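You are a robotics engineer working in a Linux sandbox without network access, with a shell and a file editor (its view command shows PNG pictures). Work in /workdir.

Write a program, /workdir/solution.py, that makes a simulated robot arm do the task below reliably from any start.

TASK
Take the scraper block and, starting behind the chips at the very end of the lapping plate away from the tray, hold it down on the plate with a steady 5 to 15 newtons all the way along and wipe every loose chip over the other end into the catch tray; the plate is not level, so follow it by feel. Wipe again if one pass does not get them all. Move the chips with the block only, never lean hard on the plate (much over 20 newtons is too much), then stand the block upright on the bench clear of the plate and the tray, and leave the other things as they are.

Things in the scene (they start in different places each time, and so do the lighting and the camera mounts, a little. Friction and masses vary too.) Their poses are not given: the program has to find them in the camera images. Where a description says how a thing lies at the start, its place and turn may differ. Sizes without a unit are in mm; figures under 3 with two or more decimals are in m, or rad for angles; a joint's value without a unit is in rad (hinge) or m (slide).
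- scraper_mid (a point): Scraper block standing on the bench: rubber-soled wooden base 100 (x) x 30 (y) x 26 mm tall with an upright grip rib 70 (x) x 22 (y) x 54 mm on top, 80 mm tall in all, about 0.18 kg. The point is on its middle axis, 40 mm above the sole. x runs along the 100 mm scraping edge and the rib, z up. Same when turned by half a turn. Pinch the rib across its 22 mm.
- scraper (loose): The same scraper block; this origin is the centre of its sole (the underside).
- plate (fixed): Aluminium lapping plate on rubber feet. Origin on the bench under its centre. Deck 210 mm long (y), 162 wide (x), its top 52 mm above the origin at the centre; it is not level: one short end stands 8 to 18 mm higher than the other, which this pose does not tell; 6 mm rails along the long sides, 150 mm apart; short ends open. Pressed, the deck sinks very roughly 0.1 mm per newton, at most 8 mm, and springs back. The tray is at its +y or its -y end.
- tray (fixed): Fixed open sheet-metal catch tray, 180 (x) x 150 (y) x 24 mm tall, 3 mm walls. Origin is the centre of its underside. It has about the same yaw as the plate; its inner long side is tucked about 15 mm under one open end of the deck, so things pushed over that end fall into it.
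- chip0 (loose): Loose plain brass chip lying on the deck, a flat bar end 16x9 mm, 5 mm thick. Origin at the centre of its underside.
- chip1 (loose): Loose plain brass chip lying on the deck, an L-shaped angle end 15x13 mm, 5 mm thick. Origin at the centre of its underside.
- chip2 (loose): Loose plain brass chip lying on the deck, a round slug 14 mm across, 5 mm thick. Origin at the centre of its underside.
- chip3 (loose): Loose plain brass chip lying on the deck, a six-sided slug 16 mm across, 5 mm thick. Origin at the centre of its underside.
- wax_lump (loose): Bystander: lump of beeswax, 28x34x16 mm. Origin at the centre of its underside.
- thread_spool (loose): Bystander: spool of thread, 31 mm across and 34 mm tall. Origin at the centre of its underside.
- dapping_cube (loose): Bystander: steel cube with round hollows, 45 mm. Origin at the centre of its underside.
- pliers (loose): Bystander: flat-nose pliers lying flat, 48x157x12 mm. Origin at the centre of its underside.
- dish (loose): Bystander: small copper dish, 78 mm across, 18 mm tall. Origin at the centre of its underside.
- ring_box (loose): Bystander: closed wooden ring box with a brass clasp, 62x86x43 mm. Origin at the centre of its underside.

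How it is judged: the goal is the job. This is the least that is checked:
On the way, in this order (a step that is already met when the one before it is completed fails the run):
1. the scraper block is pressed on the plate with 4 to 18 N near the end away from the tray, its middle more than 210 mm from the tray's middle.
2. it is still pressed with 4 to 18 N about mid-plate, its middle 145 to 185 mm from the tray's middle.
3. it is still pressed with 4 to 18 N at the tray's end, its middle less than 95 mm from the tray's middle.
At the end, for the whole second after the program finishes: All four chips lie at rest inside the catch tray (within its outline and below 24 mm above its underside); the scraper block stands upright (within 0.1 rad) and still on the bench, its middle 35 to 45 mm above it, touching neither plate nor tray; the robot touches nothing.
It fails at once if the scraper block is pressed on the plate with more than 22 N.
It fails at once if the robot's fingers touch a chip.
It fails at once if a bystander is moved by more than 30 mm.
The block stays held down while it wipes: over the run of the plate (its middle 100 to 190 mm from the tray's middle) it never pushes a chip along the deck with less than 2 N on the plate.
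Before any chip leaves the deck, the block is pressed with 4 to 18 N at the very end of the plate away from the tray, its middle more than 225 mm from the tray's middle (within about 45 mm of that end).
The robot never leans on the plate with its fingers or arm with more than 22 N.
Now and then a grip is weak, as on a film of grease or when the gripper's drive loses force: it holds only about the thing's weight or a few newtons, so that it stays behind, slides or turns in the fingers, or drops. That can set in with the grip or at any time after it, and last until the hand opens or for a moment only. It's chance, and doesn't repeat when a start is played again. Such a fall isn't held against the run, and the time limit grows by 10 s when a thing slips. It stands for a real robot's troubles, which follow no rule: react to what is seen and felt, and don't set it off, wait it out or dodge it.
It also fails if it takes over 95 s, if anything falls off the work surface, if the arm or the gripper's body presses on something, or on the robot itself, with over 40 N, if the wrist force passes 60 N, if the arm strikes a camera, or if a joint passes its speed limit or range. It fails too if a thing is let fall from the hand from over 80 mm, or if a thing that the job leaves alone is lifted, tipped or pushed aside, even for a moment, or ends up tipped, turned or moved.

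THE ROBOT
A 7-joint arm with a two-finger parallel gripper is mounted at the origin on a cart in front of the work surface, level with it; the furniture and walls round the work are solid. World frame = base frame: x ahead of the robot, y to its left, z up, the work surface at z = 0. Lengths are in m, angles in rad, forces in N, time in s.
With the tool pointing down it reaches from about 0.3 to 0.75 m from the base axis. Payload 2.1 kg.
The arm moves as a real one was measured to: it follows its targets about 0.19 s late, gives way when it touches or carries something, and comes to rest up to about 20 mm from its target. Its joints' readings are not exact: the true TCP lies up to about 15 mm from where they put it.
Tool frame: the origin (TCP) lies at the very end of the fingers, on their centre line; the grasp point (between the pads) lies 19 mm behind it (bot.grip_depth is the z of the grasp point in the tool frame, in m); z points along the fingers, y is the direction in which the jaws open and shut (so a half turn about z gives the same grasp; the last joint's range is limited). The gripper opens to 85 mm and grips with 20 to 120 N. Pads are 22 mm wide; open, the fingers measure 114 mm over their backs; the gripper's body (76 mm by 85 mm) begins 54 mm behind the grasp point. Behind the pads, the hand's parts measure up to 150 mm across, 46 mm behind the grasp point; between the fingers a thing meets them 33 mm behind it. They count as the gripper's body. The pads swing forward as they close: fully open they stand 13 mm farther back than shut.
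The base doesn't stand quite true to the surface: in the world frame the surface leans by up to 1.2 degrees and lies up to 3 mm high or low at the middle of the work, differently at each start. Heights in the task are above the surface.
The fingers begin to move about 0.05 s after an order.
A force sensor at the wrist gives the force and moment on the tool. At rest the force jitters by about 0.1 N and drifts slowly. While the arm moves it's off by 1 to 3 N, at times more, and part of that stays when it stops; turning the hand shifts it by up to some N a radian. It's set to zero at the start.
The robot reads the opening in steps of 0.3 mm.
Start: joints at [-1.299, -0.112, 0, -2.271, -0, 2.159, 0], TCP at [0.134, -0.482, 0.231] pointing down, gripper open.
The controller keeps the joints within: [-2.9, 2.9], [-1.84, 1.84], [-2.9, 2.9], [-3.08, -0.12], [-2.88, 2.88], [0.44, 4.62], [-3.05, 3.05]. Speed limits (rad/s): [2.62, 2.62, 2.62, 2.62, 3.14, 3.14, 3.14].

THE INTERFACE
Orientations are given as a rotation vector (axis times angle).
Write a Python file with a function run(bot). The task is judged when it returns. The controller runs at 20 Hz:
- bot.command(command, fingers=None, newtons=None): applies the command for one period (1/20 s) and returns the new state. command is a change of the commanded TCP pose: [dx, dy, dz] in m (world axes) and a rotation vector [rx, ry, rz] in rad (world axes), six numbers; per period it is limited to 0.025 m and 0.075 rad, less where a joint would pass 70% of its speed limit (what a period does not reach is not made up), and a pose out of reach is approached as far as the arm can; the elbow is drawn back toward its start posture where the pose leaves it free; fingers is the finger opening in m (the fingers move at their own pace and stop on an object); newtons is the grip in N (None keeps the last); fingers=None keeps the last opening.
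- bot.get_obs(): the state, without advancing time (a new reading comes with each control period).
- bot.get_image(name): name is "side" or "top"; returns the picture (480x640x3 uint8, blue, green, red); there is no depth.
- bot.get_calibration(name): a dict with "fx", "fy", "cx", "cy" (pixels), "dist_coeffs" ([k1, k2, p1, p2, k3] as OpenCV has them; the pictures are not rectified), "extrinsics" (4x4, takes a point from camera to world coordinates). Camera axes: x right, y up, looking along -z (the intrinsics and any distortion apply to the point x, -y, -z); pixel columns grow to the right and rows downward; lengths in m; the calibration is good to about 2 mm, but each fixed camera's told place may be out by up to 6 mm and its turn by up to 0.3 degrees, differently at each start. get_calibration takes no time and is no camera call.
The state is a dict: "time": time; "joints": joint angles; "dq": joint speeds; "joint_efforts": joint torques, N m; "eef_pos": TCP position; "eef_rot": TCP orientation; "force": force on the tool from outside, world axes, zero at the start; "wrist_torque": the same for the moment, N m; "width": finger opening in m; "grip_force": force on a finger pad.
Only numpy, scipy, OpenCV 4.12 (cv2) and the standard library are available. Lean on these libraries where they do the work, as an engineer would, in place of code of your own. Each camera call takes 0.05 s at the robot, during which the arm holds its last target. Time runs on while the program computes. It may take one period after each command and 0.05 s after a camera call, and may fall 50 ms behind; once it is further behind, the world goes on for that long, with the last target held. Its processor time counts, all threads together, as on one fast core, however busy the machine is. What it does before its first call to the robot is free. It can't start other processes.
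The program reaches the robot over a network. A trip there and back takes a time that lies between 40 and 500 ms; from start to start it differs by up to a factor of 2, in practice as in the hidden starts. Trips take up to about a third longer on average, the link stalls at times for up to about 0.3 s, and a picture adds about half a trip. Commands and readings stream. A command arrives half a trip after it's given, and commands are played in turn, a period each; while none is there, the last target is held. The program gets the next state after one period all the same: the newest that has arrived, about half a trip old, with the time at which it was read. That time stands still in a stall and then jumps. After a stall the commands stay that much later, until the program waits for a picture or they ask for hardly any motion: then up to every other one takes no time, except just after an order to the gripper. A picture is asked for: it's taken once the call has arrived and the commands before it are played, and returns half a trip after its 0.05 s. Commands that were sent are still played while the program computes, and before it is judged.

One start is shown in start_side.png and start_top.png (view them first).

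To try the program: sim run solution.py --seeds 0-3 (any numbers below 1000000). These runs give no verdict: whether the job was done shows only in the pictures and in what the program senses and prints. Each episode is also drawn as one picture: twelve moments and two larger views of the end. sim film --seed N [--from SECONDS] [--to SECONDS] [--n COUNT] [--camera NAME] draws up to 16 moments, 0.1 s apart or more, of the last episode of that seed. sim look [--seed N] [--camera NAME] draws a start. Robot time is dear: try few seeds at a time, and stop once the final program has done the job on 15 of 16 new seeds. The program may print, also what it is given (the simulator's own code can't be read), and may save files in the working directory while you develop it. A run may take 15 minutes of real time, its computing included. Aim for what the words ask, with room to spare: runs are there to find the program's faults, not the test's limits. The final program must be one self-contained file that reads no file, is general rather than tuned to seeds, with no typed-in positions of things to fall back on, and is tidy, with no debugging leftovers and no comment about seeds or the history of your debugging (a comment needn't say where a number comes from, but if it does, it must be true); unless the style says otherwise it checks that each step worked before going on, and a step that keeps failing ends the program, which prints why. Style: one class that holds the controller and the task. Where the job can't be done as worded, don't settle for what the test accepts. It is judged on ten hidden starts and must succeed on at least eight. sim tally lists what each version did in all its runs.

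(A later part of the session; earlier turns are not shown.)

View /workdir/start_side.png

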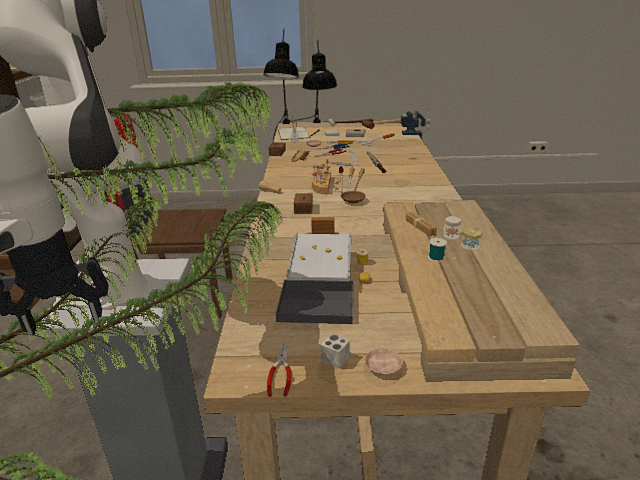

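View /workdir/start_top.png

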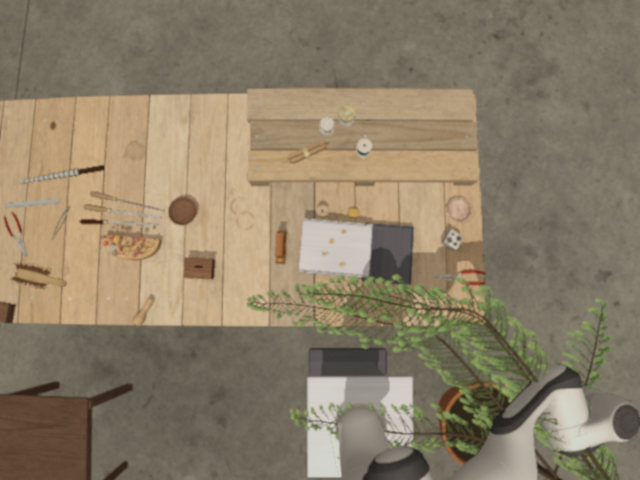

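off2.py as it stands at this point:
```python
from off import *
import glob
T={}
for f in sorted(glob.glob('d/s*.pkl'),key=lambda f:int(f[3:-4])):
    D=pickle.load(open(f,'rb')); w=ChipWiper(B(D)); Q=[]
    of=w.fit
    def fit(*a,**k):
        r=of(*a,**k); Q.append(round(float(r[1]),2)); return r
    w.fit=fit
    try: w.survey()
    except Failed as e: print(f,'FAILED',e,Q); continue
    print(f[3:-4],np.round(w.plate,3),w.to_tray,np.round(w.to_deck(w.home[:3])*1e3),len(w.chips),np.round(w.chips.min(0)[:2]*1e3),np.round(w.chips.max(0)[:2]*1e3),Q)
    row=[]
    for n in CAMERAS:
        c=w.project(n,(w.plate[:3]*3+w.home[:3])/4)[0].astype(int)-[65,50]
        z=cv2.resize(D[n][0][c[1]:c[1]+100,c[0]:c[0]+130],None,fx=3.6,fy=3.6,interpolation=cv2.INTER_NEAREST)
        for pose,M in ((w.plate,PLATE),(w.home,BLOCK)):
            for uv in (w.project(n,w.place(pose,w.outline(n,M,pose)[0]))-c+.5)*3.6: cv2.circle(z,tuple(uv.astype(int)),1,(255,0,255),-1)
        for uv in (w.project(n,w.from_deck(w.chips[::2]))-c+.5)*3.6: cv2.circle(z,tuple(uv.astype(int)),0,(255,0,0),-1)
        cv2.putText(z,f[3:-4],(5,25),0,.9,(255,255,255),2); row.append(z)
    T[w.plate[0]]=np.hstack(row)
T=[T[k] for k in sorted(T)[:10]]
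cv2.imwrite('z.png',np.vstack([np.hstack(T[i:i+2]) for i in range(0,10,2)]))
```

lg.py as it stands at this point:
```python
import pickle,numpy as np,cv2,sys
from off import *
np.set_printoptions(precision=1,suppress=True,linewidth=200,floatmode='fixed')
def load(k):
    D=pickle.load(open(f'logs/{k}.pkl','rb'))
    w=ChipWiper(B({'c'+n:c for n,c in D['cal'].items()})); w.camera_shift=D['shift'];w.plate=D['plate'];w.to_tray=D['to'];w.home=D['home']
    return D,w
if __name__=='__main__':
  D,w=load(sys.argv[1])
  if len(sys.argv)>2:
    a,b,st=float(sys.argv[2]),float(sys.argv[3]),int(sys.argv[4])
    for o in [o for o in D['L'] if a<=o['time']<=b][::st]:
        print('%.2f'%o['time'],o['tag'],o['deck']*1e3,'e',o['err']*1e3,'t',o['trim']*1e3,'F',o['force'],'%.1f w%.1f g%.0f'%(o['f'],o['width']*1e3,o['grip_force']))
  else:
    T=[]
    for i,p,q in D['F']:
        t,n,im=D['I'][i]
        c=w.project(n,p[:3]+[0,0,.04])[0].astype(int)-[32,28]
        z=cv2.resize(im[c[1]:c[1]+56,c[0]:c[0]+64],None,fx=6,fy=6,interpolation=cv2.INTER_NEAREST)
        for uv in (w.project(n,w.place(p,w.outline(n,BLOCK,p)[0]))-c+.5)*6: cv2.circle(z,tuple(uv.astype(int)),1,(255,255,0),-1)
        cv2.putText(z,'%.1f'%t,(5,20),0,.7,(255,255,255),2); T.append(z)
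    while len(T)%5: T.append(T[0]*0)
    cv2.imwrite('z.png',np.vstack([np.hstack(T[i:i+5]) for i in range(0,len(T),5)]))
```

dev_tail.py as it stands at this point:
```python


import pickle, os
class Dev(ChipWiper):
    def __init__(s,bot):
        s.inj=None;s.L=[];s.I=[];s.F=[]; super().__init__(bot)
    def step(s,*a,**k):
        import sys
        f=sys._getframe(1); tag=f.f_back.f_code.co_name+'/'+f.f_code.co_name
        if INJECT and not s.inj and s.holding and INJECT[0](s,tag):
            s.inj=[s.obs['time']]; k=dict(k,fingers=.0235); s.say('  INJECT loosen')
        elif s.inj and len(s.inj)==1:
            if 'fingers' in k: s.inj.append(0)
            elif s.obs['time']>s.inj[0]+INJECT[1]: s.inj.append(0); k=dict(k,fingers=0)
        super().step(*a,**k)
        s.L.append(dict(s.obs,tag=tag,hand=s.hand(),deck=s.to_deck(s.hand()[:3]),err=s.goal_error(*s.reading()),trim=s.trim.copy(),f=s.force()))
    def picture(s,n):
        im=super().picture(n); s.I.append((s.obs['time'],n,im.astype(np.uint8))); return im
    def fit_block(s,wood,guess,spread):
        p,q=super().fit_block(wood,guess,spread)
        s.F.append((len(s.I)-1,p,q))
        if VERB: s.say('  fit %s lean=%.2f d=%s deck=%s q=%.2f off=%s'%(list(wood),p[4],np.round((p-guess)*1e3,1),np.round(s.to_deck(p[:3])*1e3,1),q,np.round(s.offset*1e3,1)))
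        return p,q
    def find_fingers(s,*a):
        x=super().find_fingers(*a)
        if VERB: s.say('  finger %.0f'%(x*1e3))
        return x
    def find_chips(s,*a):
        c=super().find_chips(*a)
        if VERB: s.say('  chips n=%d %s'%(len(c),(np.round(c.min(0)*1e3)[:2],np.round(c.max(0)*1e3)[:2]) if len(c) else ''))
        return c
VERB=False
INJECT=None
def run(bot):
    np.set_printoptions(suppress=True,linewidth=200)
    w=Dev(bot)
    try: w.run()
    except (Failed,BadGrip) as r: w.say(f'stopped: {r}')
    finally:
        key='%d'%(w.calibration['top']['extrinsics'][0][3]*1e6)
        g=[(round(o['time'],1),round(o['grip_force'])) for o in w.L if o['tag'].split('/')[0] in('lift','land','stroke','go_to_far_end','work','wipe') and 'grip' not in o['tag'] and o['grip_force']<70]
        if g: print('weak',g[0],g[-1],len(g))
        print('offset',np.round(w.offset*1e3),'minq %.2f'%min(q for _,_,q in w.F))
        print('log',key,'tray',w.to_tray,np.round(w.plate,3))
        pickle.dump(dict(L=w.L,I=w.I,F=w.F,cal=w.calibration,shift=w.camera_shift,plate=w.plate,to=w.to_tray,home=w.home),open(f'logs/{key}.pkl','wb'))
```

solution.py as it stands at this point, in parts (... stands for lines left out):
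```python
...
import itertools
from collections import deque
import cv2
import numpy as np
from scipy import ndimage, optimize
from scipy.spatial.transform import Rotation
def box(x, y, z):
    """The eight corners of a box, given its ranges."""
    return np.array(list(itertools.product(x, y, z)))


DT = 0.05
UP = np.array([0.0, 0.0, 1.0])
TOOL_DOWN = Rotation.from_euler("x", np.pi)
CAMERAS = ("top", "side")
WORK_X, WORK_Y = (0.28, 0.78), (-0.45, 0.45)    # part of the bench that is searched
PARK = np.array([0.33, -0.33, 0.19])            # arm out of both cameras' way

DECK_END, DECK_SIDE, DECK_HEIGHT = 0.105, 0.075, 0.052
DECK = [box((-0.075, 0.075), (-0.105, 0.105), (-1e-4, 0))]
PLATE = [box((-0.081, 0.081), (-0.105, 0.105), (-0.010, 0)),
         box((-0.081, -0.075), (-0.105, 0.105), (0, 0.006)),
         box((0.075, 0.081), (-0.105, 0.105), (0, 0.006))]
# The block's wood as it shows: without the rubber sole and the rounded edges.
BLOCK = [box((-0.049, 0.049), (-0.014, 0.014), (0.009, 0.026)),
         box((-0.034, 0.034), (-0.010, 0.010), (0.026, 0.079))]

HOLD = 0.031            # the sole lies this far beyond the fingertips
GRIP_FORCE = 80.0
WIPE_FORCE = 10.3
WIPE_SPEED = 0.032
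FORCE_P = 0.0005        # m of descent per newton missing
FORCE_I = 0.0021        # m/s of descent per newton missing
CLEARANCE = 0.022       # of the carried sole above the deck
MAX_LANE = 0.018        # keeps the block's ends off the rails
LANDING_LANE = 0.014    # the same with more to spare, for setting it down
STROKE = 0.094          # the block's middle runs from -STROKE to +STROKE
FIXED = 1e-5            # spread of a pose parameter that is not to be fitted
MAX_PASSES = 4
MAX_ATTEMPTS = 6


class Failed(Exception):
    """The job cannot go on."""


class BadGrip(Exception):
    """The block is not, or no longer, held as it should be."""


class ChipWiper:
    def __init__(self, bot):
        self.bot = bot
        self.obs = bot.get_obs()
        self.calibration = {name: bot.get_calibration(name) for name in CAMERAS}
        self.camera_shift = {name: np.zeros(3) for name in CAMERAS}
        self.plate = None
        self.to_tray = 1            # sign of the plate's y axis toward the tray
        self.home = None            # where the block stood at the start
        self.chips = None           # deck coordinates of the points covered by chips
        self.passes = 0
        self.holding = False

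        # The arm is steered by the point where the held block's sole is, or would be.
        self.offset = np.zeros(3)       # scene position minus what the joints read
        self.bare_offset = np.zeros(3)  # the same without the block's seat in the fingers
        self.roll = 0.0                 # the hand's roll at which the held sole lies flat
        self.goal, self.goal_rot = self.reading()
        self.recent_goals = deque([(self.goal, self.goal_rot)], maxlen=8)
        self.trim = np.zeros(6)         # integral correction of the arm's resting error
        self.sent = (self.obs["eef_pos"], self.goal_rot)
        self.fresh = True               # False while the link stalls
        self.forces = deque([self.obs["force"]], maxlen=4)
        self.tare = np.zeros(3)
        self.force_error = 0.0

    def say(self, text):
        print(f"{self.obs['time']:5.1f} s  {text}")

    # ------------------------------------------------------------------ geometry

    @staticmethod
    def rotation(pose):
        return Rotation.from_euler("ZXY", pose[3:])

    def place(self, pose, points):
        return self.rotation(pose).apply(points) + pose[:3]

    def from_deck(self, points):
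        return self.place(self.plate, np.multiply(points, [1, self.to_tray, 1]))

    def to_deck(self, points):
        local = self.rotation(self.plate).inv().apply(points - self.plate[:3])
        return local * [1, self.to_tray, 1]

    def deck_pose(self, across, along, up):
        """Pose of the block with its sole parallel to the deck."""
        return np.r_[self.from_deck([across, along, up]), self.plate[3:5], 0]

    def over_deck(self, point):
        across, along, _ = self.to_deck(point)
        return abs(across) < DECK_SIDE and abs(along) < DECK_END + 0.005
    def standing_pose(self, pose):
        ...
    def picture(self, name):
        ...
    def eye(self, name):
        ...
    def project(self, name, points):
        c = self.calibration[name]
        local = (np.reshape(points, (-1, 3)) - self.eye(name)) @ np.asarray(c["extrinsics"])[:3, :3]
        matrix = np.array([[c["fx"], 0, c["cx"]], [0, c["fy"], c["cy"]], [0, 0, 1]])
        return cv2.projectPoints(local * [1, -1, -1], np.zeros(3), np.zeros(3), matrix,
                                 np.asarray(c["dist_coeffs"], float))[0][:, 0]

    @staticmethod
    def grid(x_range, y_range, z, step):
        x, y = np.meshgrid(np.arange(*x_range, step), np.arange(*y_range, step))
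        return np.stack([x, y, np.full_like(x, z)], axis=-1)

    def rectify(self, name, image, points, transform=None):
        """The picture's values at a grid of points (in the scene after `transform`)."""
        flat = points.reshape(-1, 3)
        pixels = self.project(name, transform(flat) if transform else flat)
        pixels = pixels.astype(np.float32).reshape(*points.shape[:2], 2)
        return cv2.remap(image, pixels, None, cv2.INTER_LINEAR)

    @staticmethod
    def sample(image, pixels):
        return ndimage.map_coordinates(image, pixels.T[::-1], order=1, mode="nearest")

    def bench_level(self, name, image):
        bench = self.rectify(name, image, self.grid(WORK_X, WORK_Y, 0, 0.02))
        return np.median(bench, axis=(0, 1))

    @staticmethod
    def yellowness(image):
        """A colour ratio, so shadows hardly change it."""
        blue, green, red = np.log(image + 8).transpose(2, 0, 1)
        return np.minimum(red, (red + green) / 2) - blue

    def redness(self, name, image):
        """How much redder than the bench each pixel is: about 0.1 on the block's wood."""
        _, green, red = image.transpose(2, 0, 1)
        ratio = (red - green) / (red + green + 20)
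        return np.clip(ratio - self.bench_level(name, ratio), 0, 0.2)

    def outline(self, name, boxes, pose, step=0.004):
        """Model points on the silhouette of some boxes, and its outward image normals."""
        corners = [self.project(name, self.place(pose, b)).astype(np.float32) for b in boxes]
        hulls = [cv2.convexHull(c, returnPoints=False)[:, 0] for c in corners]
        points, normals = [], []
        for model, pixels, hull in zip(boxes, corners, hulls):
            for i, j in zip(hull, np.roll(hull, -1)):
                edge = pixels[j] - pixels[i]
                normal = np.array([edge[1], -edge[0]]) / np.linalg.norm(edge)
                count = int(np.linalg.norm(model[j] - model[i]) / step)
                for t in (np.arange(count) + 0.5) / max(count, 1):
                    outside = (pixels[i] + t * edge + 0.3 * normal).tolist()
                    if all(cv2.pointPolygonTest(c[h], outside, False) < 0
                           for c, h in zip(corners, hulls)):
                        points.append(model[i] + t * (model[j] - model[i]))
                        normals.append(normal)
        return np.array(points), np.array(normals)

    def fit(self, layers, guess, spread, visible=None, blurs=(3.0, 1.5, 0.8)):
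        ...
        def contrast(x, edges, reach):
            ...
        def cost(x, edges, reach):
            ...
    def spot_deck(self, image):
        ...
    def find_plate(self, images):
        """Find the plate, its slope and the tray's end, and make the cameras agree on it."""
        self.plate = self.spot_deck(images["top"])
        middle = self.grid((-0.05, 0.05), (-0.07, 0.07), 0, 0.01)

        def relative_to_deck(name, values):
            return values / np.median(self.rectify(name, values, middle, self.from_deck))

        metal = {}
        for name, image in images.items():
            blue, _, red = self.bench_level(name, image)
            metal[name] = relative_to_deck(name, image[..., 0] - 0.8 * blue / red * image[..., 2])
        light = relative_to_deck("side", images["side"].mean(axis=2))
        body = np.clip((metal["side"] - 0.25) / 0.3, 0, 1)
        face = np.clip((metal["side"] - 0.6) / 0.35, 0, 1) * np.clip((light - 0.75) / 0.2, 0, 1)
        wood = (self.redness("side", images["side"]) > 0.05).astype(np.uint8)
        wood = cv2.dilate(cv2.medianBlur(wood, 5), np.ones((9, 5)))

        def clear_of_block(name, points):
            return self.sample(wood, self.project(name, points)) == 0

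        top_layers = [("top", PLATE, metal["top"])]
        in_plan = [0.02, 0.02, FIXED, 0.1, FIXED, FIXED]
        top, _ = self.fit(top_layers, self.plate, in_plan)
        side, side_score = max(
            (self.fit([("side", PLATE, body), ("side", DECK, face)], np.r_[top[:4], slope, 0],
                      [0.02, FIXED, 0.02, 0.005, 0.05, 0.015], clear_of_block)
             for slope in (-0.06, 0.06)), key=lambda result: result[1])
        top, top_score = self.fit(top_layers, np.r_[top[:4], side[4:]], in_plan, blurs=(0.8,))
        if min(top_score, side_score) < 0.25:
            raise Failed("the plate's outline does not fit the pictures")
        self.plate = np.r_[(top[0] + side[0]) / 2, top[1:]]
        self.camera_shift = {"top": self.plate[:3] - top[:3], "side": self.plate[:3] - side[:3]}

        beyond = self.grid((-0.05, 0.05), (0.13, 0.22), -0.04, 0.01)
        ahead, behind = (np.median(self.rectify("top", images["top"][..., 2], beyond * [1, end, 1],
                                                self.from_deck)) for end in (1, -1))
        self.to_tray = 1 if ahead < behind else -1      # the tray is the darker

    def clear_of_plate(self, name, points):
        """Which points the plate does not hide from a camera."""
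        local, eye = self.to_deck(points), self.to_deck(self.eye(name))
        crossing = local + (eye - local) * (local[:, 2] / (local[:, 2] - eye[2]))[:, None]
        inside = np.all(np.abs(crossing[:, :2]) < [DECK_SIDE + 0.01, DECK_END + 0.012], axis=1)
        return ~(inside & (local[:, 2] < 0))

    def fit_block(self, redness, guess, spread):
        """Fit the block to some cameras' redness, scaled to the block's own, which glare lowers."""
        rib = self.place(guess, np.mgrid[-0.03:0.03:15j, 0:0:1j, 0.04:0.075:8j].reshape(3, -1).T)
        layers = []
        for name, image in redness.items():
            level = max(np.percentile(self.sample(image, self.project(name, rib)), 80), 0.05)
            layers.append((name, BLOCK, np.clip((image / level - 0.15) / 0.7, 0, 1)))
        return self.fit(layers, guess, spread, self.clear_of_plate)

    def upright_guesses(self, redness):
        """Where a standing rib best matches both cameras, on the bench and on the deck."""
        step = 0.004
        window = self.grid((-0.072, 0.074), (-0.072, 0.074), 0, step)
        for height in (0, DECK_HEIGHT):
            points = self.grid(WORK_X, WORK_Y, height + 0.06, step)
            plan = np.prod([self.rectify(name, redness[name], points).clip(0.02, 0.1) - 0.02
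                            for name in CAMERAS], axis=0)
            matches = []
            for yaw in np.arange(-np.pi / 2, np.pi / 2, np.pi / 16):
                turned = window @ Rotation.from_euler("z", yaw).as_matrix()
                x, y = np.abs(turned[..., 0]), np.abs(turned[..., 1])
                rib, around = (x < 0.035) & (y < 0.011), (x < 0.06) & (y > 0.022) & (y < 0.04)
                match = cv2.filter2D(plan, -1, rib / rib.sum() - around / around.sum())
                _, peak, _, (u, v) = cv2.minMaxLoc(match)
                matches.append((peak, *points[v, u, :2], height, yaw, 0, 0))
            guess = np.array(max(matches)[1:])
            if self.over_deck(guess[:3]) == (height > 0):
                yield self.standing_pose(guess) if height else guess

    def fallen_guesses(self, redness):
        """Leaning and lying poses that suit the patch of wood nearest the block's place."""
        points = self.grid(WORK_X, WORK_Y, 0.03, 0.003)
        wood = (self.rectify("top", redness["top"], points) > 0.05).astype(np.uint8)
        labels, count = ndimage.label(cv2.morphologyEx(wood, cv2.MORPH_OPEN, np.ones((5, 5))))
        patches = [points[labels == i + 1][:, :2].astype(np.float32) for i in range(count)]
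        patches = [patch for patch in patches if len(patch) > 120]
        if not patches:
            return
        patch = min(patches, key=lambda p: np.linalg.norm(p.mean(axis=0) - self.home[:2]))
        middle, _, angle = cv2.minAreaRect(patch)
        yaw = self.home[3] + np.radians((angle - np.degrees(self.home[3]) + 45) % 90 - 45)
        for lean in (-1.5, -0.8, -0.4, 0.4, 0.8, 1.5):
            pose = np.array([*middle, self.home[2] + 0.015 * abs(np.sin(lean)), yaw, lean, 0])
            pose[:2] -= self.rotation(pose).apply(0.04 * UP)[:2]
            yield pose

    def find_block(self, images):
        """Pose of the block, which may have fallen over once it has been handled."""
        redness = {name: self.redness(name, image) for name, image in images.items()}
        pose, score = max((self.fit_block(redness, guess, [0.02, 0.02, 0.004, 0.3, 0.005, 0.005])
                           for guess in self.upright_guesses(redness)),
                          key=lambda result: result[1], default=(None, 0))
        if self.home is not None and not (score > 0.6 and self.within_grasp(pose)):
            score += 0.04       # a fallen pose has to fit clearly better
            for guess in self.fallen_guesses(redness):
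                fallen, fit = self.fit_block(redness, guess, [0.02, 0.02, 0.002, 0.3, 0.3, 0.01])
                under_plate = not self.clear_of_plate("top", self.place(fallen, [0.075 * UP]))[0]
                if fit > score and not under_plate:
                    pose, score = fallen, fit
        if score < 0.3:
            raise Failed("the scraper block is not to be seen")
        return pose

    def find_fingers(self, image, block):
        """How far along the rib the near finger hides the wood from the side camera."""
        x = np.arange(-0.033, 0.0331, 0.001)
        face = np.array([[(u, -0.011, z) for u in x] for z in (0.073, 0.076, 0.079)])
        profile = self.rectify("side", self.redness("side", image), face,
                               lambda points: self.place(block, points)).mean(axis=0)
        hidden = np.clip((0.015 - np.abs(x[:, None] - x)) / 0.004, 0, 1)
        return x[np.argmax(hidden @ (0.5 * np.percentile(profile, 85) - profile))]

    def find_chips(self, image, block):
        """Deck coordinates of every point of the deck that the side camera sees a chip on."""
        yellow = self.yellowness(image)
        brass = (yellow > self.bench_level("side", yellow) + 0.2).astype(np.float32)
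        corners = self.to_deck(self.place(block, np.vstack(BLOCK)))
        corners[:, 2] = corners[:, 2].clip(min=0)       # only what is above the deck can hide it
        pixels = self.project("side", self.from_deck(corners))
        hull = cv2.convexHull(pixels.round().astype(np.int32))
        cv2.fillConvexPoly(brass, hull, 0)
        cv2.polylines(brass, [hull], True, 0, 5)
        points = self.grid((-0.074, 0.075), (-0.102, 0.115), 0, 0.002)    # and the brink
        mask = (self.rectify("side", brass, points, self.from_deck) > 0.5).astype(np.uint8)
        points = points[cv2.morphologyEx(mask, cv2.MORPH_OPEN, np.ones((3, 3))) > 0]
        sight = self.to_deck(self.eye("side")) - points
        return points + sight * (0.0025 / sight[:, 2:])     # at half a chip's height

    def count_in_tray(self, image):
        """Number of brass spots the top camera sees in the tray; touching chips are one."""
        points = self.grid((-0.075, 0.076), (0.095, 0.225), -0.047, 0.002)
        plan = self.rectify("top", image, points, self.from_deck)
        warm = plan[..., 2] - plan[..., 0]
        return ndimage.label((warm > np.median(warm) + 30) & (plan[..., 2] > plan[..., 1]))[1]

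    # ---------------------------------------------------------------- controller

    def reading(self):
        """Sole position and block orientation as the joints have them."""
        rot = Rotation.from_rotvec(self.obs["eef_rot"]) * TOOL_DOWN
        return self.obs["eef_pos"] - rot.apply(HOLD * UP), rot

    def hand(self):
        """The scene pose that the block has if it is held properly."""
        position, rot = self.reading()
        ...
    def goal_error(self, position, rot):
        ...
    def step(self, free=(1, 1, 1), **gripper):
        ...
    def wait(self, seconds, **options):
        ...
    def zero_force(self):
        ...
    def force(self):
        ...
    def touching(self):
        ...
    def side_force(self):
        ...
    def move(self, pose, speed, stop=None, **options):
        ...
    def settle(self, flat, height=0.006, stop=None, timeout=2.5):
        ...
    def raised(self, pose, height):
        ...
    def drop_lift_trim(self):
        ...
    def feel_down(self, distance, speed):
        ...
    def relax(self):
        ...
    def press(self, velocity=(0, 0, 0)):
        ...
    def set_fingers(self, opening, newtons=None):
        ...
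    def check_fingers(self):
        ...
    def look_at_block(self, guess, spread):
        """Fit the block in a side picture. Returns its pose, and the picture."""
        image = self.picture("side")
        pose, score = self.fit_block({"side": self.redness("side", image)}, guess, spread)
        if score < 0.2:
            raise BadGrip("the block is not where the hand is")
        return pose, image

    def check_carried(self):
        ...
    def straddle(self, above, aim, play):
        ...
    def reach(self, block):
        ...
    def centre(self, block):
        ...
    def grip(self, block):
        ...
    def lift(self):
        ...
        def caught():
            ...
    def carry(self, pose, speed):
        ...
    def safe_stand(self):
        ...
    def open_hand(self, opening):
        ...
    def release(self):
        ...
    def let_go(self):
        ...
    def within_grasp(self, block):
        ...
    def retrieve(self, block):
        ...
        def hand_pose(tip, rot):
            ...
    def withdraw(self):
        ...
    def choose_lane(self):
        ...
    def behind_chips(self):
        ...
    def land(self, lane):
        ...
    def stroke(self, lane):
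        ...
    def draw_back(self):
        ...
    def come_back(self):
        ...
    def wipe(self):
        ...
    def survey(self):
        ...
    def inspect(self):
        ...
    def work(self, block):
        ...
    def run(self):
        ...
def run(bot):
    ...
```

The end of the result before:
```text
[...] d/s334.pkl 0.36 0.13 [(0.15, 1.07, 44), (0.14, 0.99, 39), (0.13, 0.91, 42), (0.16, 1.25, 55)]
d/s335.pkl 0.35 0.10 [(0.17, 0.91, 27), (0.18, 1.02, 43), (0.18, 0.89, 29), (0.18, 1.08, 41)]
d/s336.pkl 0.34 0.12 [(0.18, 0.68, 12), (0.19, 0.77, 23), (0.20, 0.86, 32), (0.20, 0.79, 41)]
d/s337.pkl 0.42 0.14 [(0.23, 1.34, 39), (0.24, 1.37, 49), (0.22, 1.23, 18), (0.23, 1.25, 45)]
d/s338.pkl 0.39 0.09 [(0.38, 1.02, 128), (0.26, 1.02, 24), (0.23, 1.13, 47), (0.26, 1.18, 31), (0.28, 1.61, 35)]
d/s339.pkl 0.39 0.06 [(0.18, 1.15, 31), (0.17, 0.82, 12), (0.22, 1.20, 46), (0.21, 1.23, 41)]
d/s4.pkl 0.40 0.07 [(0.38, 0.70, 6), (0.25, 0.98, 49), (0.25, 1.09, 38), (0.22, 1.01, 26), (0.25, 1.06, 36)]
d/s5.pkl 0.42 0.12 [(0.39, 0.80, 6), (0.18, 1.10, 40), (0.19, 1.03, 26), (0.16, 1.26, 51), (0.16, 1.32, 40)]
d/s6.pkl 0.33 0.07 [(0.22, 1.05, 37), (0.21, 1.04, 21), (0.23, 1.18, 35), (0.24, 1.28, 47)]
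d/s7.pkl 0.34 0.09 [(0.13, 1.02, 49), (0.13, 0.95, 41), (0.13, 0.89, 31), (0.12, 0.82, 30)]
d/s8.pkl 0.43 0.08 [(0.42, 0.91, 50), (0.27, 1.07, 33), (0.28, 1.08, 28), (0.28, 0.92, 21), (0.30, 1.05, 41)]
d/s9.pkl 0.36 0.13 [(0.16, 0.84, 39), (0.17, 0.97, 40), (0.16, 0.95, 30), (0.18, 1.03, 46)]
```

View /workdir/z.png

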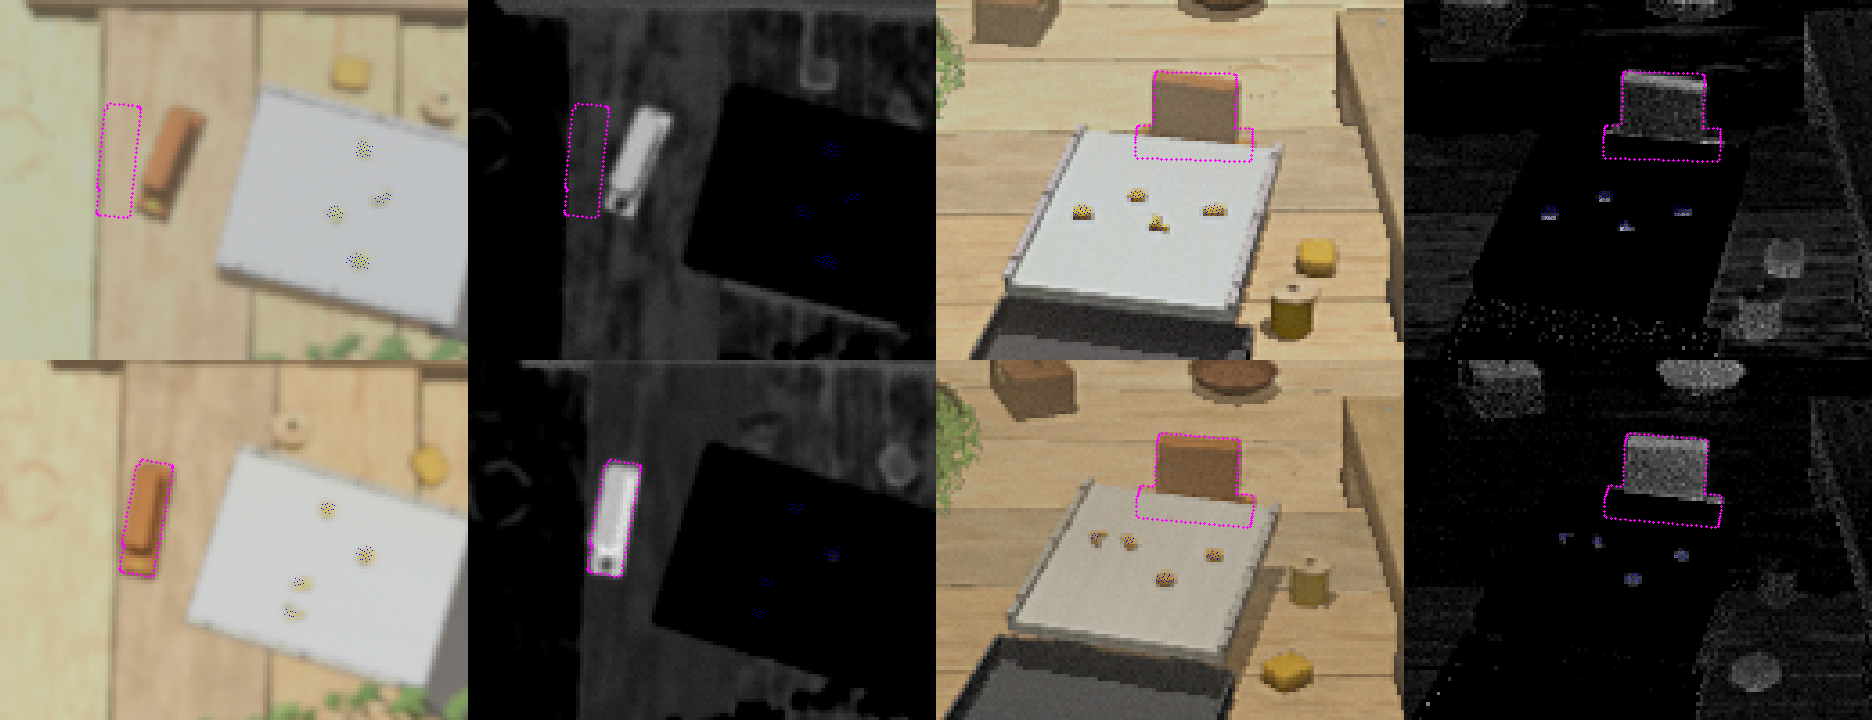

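```bash
cd /workdir; cp solution.py v1.py; python3 - <<'E'
s=open('solution.py').read()
def rep(a,b):
    global s
    assert s.count(a)==1,a
    s=s.replace(a,b)
def between(a,b,new):
    global s
    i=s.index(a); j=s.index(b,i); s=s[:i]+new+s[j:]
between("# The block's wood as","HOLD =",'''# The block as it shows, less its rounded edges; its wood begins above the rubber sole.
RIB = box((-0.034, 0.034), (-0.010, 0.010), (0.026, 0.079))
BLOCK = [box((-0.049, 0.049), (-0.014, 0.014), (0.001, 0.026)), RIB]
WOOD = [box((-0.049, 0.049), (-0.014, 0.014), (0.009, 0.026)), RIB]

''')
between('    def redness(self','    def outline','''    @staticmethod
    def redness(image):
        _, green, red = image.transpose(2, 0, 1)
        return (red - green) / (red + green + 20)

    def wood_cue(self, name, image):
        """How much redder than the bench each pixel is: about 0.1 on the block."""
        redness = self.redness(image)
        return np.clip(redness - self.bench_level(name, redness), 0, 0.2)

    def dark_cue(self, name, image):
        """How much less blue than the bench each pixel is. This outlasts glare."""
        blue = np.log(image[..., 0] + 15)
        return np.clip(self.bench_level(name, blue) - blue, 0, None)

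''')
between('        wood = (self.redness("side"','        top_layers =','''        hidden = np.zeros_like(light)
        for block in self.upright_guesses(images):
            hidden += self.block_mask(block, margin=5)

        def clear_of_block(name, points):
            return self.sample(hidden, self.project(name, points)) == 0

''')
between('    def fit_block(self','            matches = []','''    def block_mask(self, block, margin):
        """1 where the block may hide the deck from the side camera, with a margin in pixels."""
        corners = self.to_deck(self.place(block, np.vstack(BLOCK)))
        corners[:, 2] = corners[:, 2].clip(min=0)
        pixels = self.project("side", self.from_deck(corners))
        hull = cv2.convexHull(pixels.round().astype(np.int32))
        mask = cv2.fillConvexPoly(np.zeros(PICTURE_SIZE, np.float32), hull, 1)
        return cv2.polylines(mask, [hull], True, 1, 2 * margin + 1)

    def fit_block(self, images, guess, spread):
        """Fit the block to one or both cameras, with each cue scaled to its level on the rib."""
        rib = self.place(guess, np.mgrid[-0.03:0.03:15j, 0:0:1j, 0.04:0.075:8j].reshape(3, -1).T)

        def scaled(name, cue, percentile, least):
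            on_rib = self.sample(cue, self.project(name, rib))
            return cue / max(np.percentile(on_rib, percentile), least)

        layers = []
        for name, image in images.items():
            wood = scaled(name, self.wood_cue(name, image), 80, 0.06)
            layers.append((name, WOOD, np.clip((wood - 0.15) / 0.7, 0, 1)))
        dark = scaled("side", self.dark_cue("side", images["side"]), 50, 0.3)
        layers.append(("side", BLOCK, np.clip((dark - 0.55) / 0.3, 0, 1)))     # shadows stay below
        return self.fit(layers, guess, spread, self.clear_of_plate)

    def upright_guesses(self, images):
        """Where a standing rib best matches both cameras, on the bench and on the deck."""
        step = 0.004
        window = self.grid((-0.072, 0.074), (-0.072, 0.074), 0, step)
        top = np.clip(self.wood_cue("top", images["top"]) - 0.03, 0, 0.1)
        side = np.clip(self.dark_cue("side", images["side"]), 0.15, 0.5)
        for height in (0, DECK_HEIGHT):
            points = self.grid(WORK_X, WORK_Y, height + 0.06, step)
            plan = self.rectify("top", top, points) * self.rectify("side", side, points)
''')
rep("def fallen_guesses(self, redness)","def fallen_guesses(self, image)")
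rep('''(self.rectify("top", redness["top"], points) > 0.05)''','''(self.rectify("top", self.wood_cue("top", image), points) > 0.05)''')
rep('''        redness = {name: self.redness(name, image) for name, image in images.items()}
''','')
s=s.replace("self.fit_block(redness,","self.fit_block(images,").replace("self.upright_guesses(redness)","self.upright_guesses(images)").replace("self.fallen_guesses(redness)",'self.fallen_guesses(images["top"])')
rep('''self.rectify("side", self.redness("side", image), face,
                               lambda points: self.place(block, points)).mean(axis=0)''','''self.rectify("side", self.redness(image), face,
                               lambda points: self.place(block, points)).mean(axis=0)''')
rep("(0.5 * np.percentile(profile, 85) - profile)","(np.percentile(profile, [15, 85]).mean() - profile)")
rep('''        pose, score = self.fit_block({"side": self.redness("side", image)}, guess, spread)''','''        pose, score = self.fit_block({"side": image}, guess, spread)''')
between('        yellow = self.yellowness(image)\n        brass','        sight =','''        points = self.grid((-0.074, 0.075), (-0.102, 0.115), 0, 0.002)      # and the brink
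        yellow = self.yellowness(image)
        yellow, red, hidden = (self.rectify("side", values, points, self.from_deck) for values in (
            yellow - self.bench_level("side", yellow), cv2.blur(self.redness(image), (2, 2)),
            self.block_mask(block, margin=2)))
        brass = (yellow > 0.14) & (red > np.median(red)) & (hidden == 0)    # leaves are not red
        points = points[ndimage.binary_opening(brass, np.ones((3, 3)))]
''')
rep("cv2.blur(self.redness(image), (2, 2))","cv2.GaussianBlur(self.redness(image), (0, 0), 0.7)")
between('    def count_in_tray','    # ----','''    def count_in_tray(self, image):
        """Number of brass spots the top camera sees in the tray.

        Chips that touch count as one, and those under the deck's end are not seen.
        """
        points = self.grid((-0.07, 0.071), (0.10, 0.215), -0.047, 0.002)
        blue, green, red = self.rectify("top", image, points, self.from_deck).transpose(2, 0, 1)
        warmth = (red - blue) / (red + blue)
        brass = (warmth > np.median(warmth) + 0.12) & (red > 0.95 * green)
        return ndimage.label(ndimage.binary_opening(brass))[1]

''')
rep('CAMERAS = ("top", "side")\n','CAMERAS = ("top", "side")\nPICTURE_SIZE = (480, 640)\n')
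open('solution.py','w').write(s)
E
OMP_NUM_THREADS=1 python3 off2.py; mv old/* logs/
cat > v.py <<'E'
from lg import *
import glob
for f in sorted(glob.glob('logs/*.pkl')):
  D,w=load(f[5:-4]); out=[];ch=[]
  for i,p,q in D['F']:
    t,n,im=D['I'][i]; im=im.astype(np.float32)
    if D['I'][i-1][1]=='top': continue
    g=p+[.003,0,.003,0,0,0]; g[5]=0
    r,s=w.fit_block({'side':im},g,[0.01, FIXED, 0.015, FIXED, FIXED, 0.1]); d=(r-p)*1e3
    out.append('%.0f,%.0f,%.0f|%.2f'%(d[0],d[2],r[5]*100,s))
    a=w.to_deck(p[:3])
    if (w.to_tray==1 and a[1]>.07 and a[2]>.01) or (w.to_tray==-1 and a[1]<-.08 and a[2]>.01 and t>25): ch.append(len(w.find_chips(im,p)))
  i,p,q=D['F'][1]
  print(f[5:-4],' '.join(out),ch,'finger %.0f'%(1e3*w.find_fingers(D['I'][i][2].astype(np.float32),p)),'tray',w.count_in_tray(D['I'][-2][2].astype(np.float32)))
E
OMP_NUM_THREADS=1 python3 v.py
```

```text
0 [ 0.552  0.073  0.052 -0.293  0.087 -0.002] 1 [   6. -165.  -40.] 194 [-51. -28.] [43. 60.] [0.45, 0.65, 0.65, 0.45, 0.7]
1 [0.534 0.099 0.052 0.267 0.061 0.011] -1 [  -1. -164.  -62.] 203 [-57. -74.] [57. 22.] [0.46, 0.68, 0.68, 0.47, 0.8]
2 [ 0.531  0.086  0.052 -0.246  0.084 -0.016] -1 [   1. -160.  -64.] 213 [-55. -30.] [53. 30.] [0.4, 0.63, 0.63, 0.4, 0.72]
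3 [ 0.52   0.075  0.052  0.06   0.036 -0.009] 1 [  -6. -165.  -46.] 200 [-48. -22.] [54. 42.] [0.41, 0.56, 0.56, 0.41, 0.68]
4 [ 0.529  0.095  0.052 -0.257  0.068 -0.009] 1 [   2. -165.  -41.] 182 [-47. -32.] [57. 44.] [0.41, 0.7, 0.7, 0.41, 0.71]
5 [ 0.566  0.126  0.052 -0.133  0.059 -0.009] 1 [   7. -165.  -47.] 213 [-51. -38.] [48. 36.] [0.48, 0.65, 0.65, 0.48, 0.65]
6 [ 0.54   0.094  0.052 -0.068  0.078  0.003] -1 [   3. -163.  -67.] 171 [-54. -36.] [48. 10.] [0.43, 0.65, 0.65, 0.43, 0.68]
7 [ 0.545  0.139  0.052 -0.161  0.06  -0.015] -1 [   3. -160.  -59.] 192 [-53. -47.] [52. 32.] [0.45, 0.6, 0.6, 0.45, 0.71]
8 [0.532 0.146 0.052 0.171 0.075 0.006] 1 [  -0. -168.  -40.] 171 [-48. -20.] [53. 20.] [0.49, 0.69, 0.69, 0.49, 0.71]
9 [0.587 0.164 0.052 0.16  0.058 0.01 ] -1 [   4. -165.  -62.] 188 [-47. -66.] [57.  0.] [0.47, 0.56, 0.57, 0.47, 0.73]
10 [ 0.562  0.08   0.052 -0.214  0.074  0.007] 1 [   6. -164.  -41.] 164 [-51.   2.] [49. 42.] [0.47, 0.65, 0.65, 0.47, 0.74]
11 [ 0.517  0.103  0.052 -0.28   0.043  0.006] 1 [   0. -167.  -45.] 199 [-61.  -6.] [47. 32.] [0.47, 0.54, 0.54, 0.47, 0.67]
203 [ 0.452  0.094  0.052 -0.152  0.043 -0.017] -1 [   4. -163.  -61.] 206 [-59. -72.] [ 23. -10.] [0.38, 0.59, 0.51, 0.38, 0.74]
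300 [ 0.505 -0.002  0.052 -0.148  0.079 -0.02 ] 1 [  -0. -167.  -40.] 213 [-57. -33.] [37. 48.] [0.38, 0.54, 0.54, 0.39, 0.7]
301 [0.534 0.068 0.052 0.25  0.077 0.031] 1 [   4. -166.  -40.] 181 [-49. -28.] [49. 22.] [0.49, 0.57, 0.57, 0.49, 0.71]
302 [ 0.557  0.118  0.052  0.04   0.046 -0.005] -1 [  -2. -164.  -60.] 212 [-54. -18.] [56. 38.] [0.44, 0.62, 0.53, 0.44, 0.71]
303 [ 0.516 -0.001  0.052 -0.14   0.072 -0.009] 1 [  -2. -167.  -40.] 178 [-47. -27.] [50. 14.] [0.39, 0.73, 0.73, 0.39, 0.67]
304 [0.486 0.158 0.052 0.091 0.057 0.009] -1 [   7. -160.  -60.] 196 [-54. -24.] [52. 18.] [0.37, 0.61, 0.6, 0.37, 0.64]
305 [ 0.597  0.158  0.052  0.025  0.058 -0.002] 1 [   4. -165.  -48.] 201 [-58. -34.] [52. 26.] [0.42, 0.68, 0.68, 0.43, 0.68]
306 [0.547 0.143 0.052 0.218 0.103 0.004] 1 [   0. -169.  -39.] 176 [-55. -30.] [59. 28.] [0.47, 0.65, 0.65, 0.47, 0.72]
307 [ 0.563  0.065  0.052  0.242  0.07  -0.005] 1 [  -5. -166.  -45.] 197 [-47. -32.] [61. 74.] [0.55, 0.5, 0.5, 0.55, 0.74]
308 [ 0.546  0.107  0.052  0.001  0.045 -0.015] -1 [  -6. -164.  -62.] 199 [-52. -40.] [ 54. -12.] [0.46, 0.61, 0.6, 0.46, 0.73]
309 [0.541 0.047 0.052 0.068 0.063 0.005] -1 [   1. -163.  -61.] 190 [-58. -26.] [55. 34.] [0.44, 0.75, 0.75, 0.44, 0.75]
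310 [0.549 0.032 0.052 0.108 0.04  0.007] 1 [  -6. -166.  -43.] 188 [-54. -38.] [55. -4.] [0.5, 0.56, 0.56, 0.5, 0.77]
311 [ 0.511  0.168  0.052  0.122  0.039 -0.012] 1 [  -6. -165.  -44.] 211 [-56. -22.] [49. 32.] [0.4, 0.58, 0.58, 0.4, 0.71]
312 [ 0.543  0.089  0.052 -0.287  0.044 -0.001] -1 [  -4. -160.  -64.] 214 [-53.  -8.] [49. 34.] [0.42, 0.62, 0.62, 0.42, 0.72]
313 [ 0.581  0.001  0.052 -0.054  0.064 -0.021] 1 [  -0. -165.  -43.] 199 [-50.  -9.] [56. 42.] [0.45, 0.61, 0.61, 0.45, 0.7]
314 [ 0.528  0.158  0.052  0.041  0.043 -0.014] 1 [   0. -166.  -47.] 201 [-42. -22.] [54. 50.] [0.42, 0.57, 0.58, 0.42, 0.7]
315 [0.565 0.245 0.052 0.135 0.089 0.031] -1 [   3. -161.  -75.] 192 [-45. -58.] [45.  0.] [0.39, 0.65, 0.65, 0.39, 0.63]
316 [ 0.566  0.162  0.052 -0.002 -0.115 -0.02 ] 1 [   6. -155.  -85.] 286 [-38. -57.] [58. 61.] [0.39, 0.56, 0.56, 0.38, 0.76]
317 [0.578 0.156 0.052 0.183 0.035 0.03 ] 1 [   4. -165.  -45.] 195 [-57. -12.] [39. 58.] [0.45, 0.58, 0.58, 0.45, 0.63]
318 [ 0.567  0.051  0.052 -0.238  0.058 -0.033] -1 [  -1. -165.  -62.] 194 [-53. -24.] [55. 26.] [0.45, 0.62, 0.62, 0.47, 0.68]
319 [ 0.569  0.03   0.052 -0.133  0.06   0.008] -1 [  -2. -163.  -62.] 186 [-59. -18.] [54. 40.] [0.45, 0.75, 0.75, 0.45, 0.7]
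320 [0.581 0.121 0.052 0.084 0.057 0.007] 1 [   4. -166.  -45.] 172 [-48.   4.] [53. 66.] [0.48, 0.71, 0.7, 0.48, 0.74]
321 [ 0.581  0.146  0.052  0.129  0.07  -0.003] -1 [   4. -163.  -66.] 193 [-45. -64.] [53.  6.] [0.47, 0.7, 0.7, 0.47, 0.72]
322 [ 0.529  0.096  0.052 -0.149  0.041 -0.016] -1 [  -6. -162.  -64.] 193 [-53. -16.] [60. 38.] [0.37, 0.68, 0.68, 0.37, 0.71]
323 [0.534 0.116 0.052 0.146 0.035 0.024] 1 [  -1. -165.  -45.] 154 [-58. -36.] [55. 22.] [0.47, 0.66, 0.66, 0.46, 0.73]
324 [ 0.567 -0.003  0.052 -0.115  0.078 -0.012] 1 [   6. -166.  -43.] 194 [-54. -36.] [52. 12.] [0.47, 0.72, 0.72, 0.47, 0.65]
325 [ 0.534  0.089  0.052  0.084  0.041 -0.015] -1 [  -5. -163.  -61.] 191 [-50. -42.] [59. 40.] [0.43, 0.61, 0.61, 0.45, 0.72]
326 [ 0.535  0.182  0.052  0.253  0.062 -0.01 ] -1 [  -0. -163.  -70.] 204 [-59. -26.] [53. 28.] [0.43, 0.73, 0.73, 0.44, 0.64]
327 [ 0.542  0.072  0.052 -0.214  0.063  0.002] -1 [  -5. -165.  -73.] 179 [-51. -42.] [49. 38.] [0.5, 0.58, 0.58, 0.49, 0.73]
328 [0.537 0.122 0.052 0.103 0.082 0.009] 1 [  -0. -166.  -42.] 189 [-50. -42.] [55. 36.] [0.47, 0.71, 0.71, 0.47, 0.71]
329 [0.513 0.193 0.052 0.29  0.048 0.012] -1 [   5. -166.  -64.] 201 [-57. -18.] [57. 36.] [0.43, 0.66, 0.66, 0.43, 0.59]
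330 [ 0.52   0.171  0.052 -0.129  0.077  0.002] 1 [  -3. -167.  -42.] 174 [-49. -14.] [52. 52.] [0.45, 0.7, 0.7, 0.46, 0.7]
331 [ 0.566  0.152  0.052 -0.121  0.09  -0.006] -1 [  -3. -163.  -65.] 195 [-49. -18.] [58. 22.] [0.49, 0.6, 0.6, 0.49, 0.76]
332 [0.564 0.089 0.052 0.092 0.037 0.011] 1 [   4. -164.  -46.] 188 [-24. -28.] [61. 52.] [0.46, 0.67, 0.67, 0.46, 0.68]
333 [0.575 0.195 0.052 0.178 0.091 0.008] -1 [   1. -164.  -71.] 202 [-53. -42.] [57. 32.] [0.4, 0.7, 0.7, 0.4, 0.62]
334 [ 0.54   0.098  0.052 -0.105  0.045 -0.021] -1 [  -2. -164.  -62.] 218 [-49. -42.] [56. 18.] [0.44, 0.6, 0.6, 0.44, 0.71]
335 [ 0.531  0.091  0.052 -0.072  0.072 -0.006] -1 [  -4. -161.  -68.] 192 [-47. -36.] [48. 30.] [0.39, 0.57, 0.57, 0.39, 0.72]
336 [ 0.56   0.088  0.052 -0.267  0.053 -0.016] -1 [  -1. -164.  -62.] 136 [-51. -28.] [53. 32.] [0.4, 0.64, 0.64, 0.41, 0.75]
337 [0.52  0.058 0.052 0.258 0.045 0.019] -1 [   4. -166.  -66.] 201 [-59. -20.] [43. 38.] [0.41, 0.68, 0.68, 0.41, 0.66]
338 [0.536 0.174 0.052 0.061 0.085 0.011] 1 [   3. -167.  -40.] 183 [-56. -22.] [57. 36.] [0.41, 0.67, 0.67, 0.42, 0.7]
339 [0.541 0.259 0.052 0.21  0.029 0.018] -1 [   0. -163.  -67.] 188 [-57. -29.] [51. 26.] [0.38, 0.65, 0.65, 0.38, 0.64]
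310974 2,-0,-3|0.55 -0,0,-0|0.59 -0,0,-2|0.59 0,-0,-2|0.61 0,0,-2|0.72 0,-0,0|0.62 0,0,1|0.60 0,-1,-2|0.61 -0,0,-2|0.71 0,-0,-1|0.61 -0,0,1|0.58 [68, 70, 0, 0] finger -12 tray 3
325908 0,-1,-1|0.66 -0,-1,-3|0.71 0,-0,-2|0.70 -0,-1,-2|0.68 0,-2,-2|0.68 0,-0,-2|0.71 -0,-1,-2|0.69 -0,-2,-1|0.67 0,-1,-2|0.71 [56, 0] finger -18 tray 4
330991 1,-3,-2|0.66 -0,1,-4|0.70 -0,1,-3|0.72 3,-3,-2|0.68 0,-1,-3|0.71 0,-2,-3|0.70 1,-5,-3|0.71 -0,-2,-3|0.63 -0,1,-3|0.70 -2,-5,-2|0.69 1,-1,-2|0.65 -1,-3,-5|0.70 [43, 0] finger -2 tray 3
337440 0,-0,-1|0.65 1,-0,-1|0.66 0,-1,-1|0.71 0,1,-1|0.74 0,0,-1|0.73 0,-0,0|0.65 0,-0,-1|0.66 [0] finger -13 tray 3
341040 -0,1,0|0.62 -1,-1,-0|0.58 0,-2,-2|0.58 0,-3,-2|0.56 -1,-2,-2|0.64 1,-2,-2|0.58 -0,-1,-1|0.62 -0,-3,-2|0.64 -1,-1,-1|0.64 0,-2,-2|0.60 -0,-1,2|0.56 [46, 53, 0, 0] finger -10 tray 4
346510 -1,-1,1|0.66 -0,-0,-0|0.71 -0,-0,1|0.70 -0,-1,1|0.69 -0,-0,3|0.54 0,-0,-1|0.65 [0] finger -5 tray 2
347268 -0,1,2|0.57 -0,-0,-5|0.58 -0,0,-1|0.62 -0,-1,-1|0.69 -0,0,-1|0.70 -0,-0,-1|0.62 -0,-0,-1|0.66 -1,-1,-1|0.66 -0,0,-2|0.71 -0,-0,-1|0.66 0,-0,-4|0.58 [53, 54, 0, 0] finger -15 tray 4
355362 -0,-1,1|0.62 -1,-1,1|0.54 -0,-1,1|0.70 -0,-0,0|0.54 -0,-0,2|0.60 -0,-1,1|0.60 -0,-0,1|0.68 -0,-0,3|0.56 -0,-0,4|0.54 -0,-1,2|0.60 0,-0,2|0.67 -0,-0,2|0.51 0,-1,3|0.56 [188, 180, 49, 48, 0, 0] finger -11 tray 4
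366873 -0,-1,1|0.59 -0,1,0|0.54 -0,1,1|0.61 -0,-1,0|0.63 -0,0,-0|0.70 0,1,-1|0.69 -0,-0,-1|0.61 -0,-0,-1|0.61 -0,0,2|0.67 0,1,1|0.61 0,1,1|0.61 0,-1,1|0.61 0,0,-1|0.67 0,1,-1|0.59 -0,1,3|0.55 [170, 36, 36, 0, 0] finger -13 tray 4
370709 0,-1,0|0.62 0,-0,-1|0.70 0,-0,0|0.63 0,-0,-1|0.70 0,-0,1|0.71 -0,-1,0|0.73 0,-1,1|0.69 0,-0,1|0.72 [0] finger -11 tray 3
380394 0,-1,0|0.60 -0,-1,-0|0.68 -0,-0,-0|0.71 -0,-1,0|0.68 -0,-0,1|0.69 0,-0,0|0.70 -0,-1,1|0.67 0,-1,-0|0.56 -0,-1,-0|0.71 [45, 0] finger -19 tray 1
385604 -1,-0,2|0.66 0,1,3|0.67 -0,1,2|0.64 -0,0,3|0.65 0,0,2|0.65 -0,1,4|0.64 0,0,4|0.65 -0,-0,3|0.67 0,0,3|0.69 -0,1,4|0.67 -1,1,3|0.67 [65, 63, 0, 0] finger -4 tray 2
```

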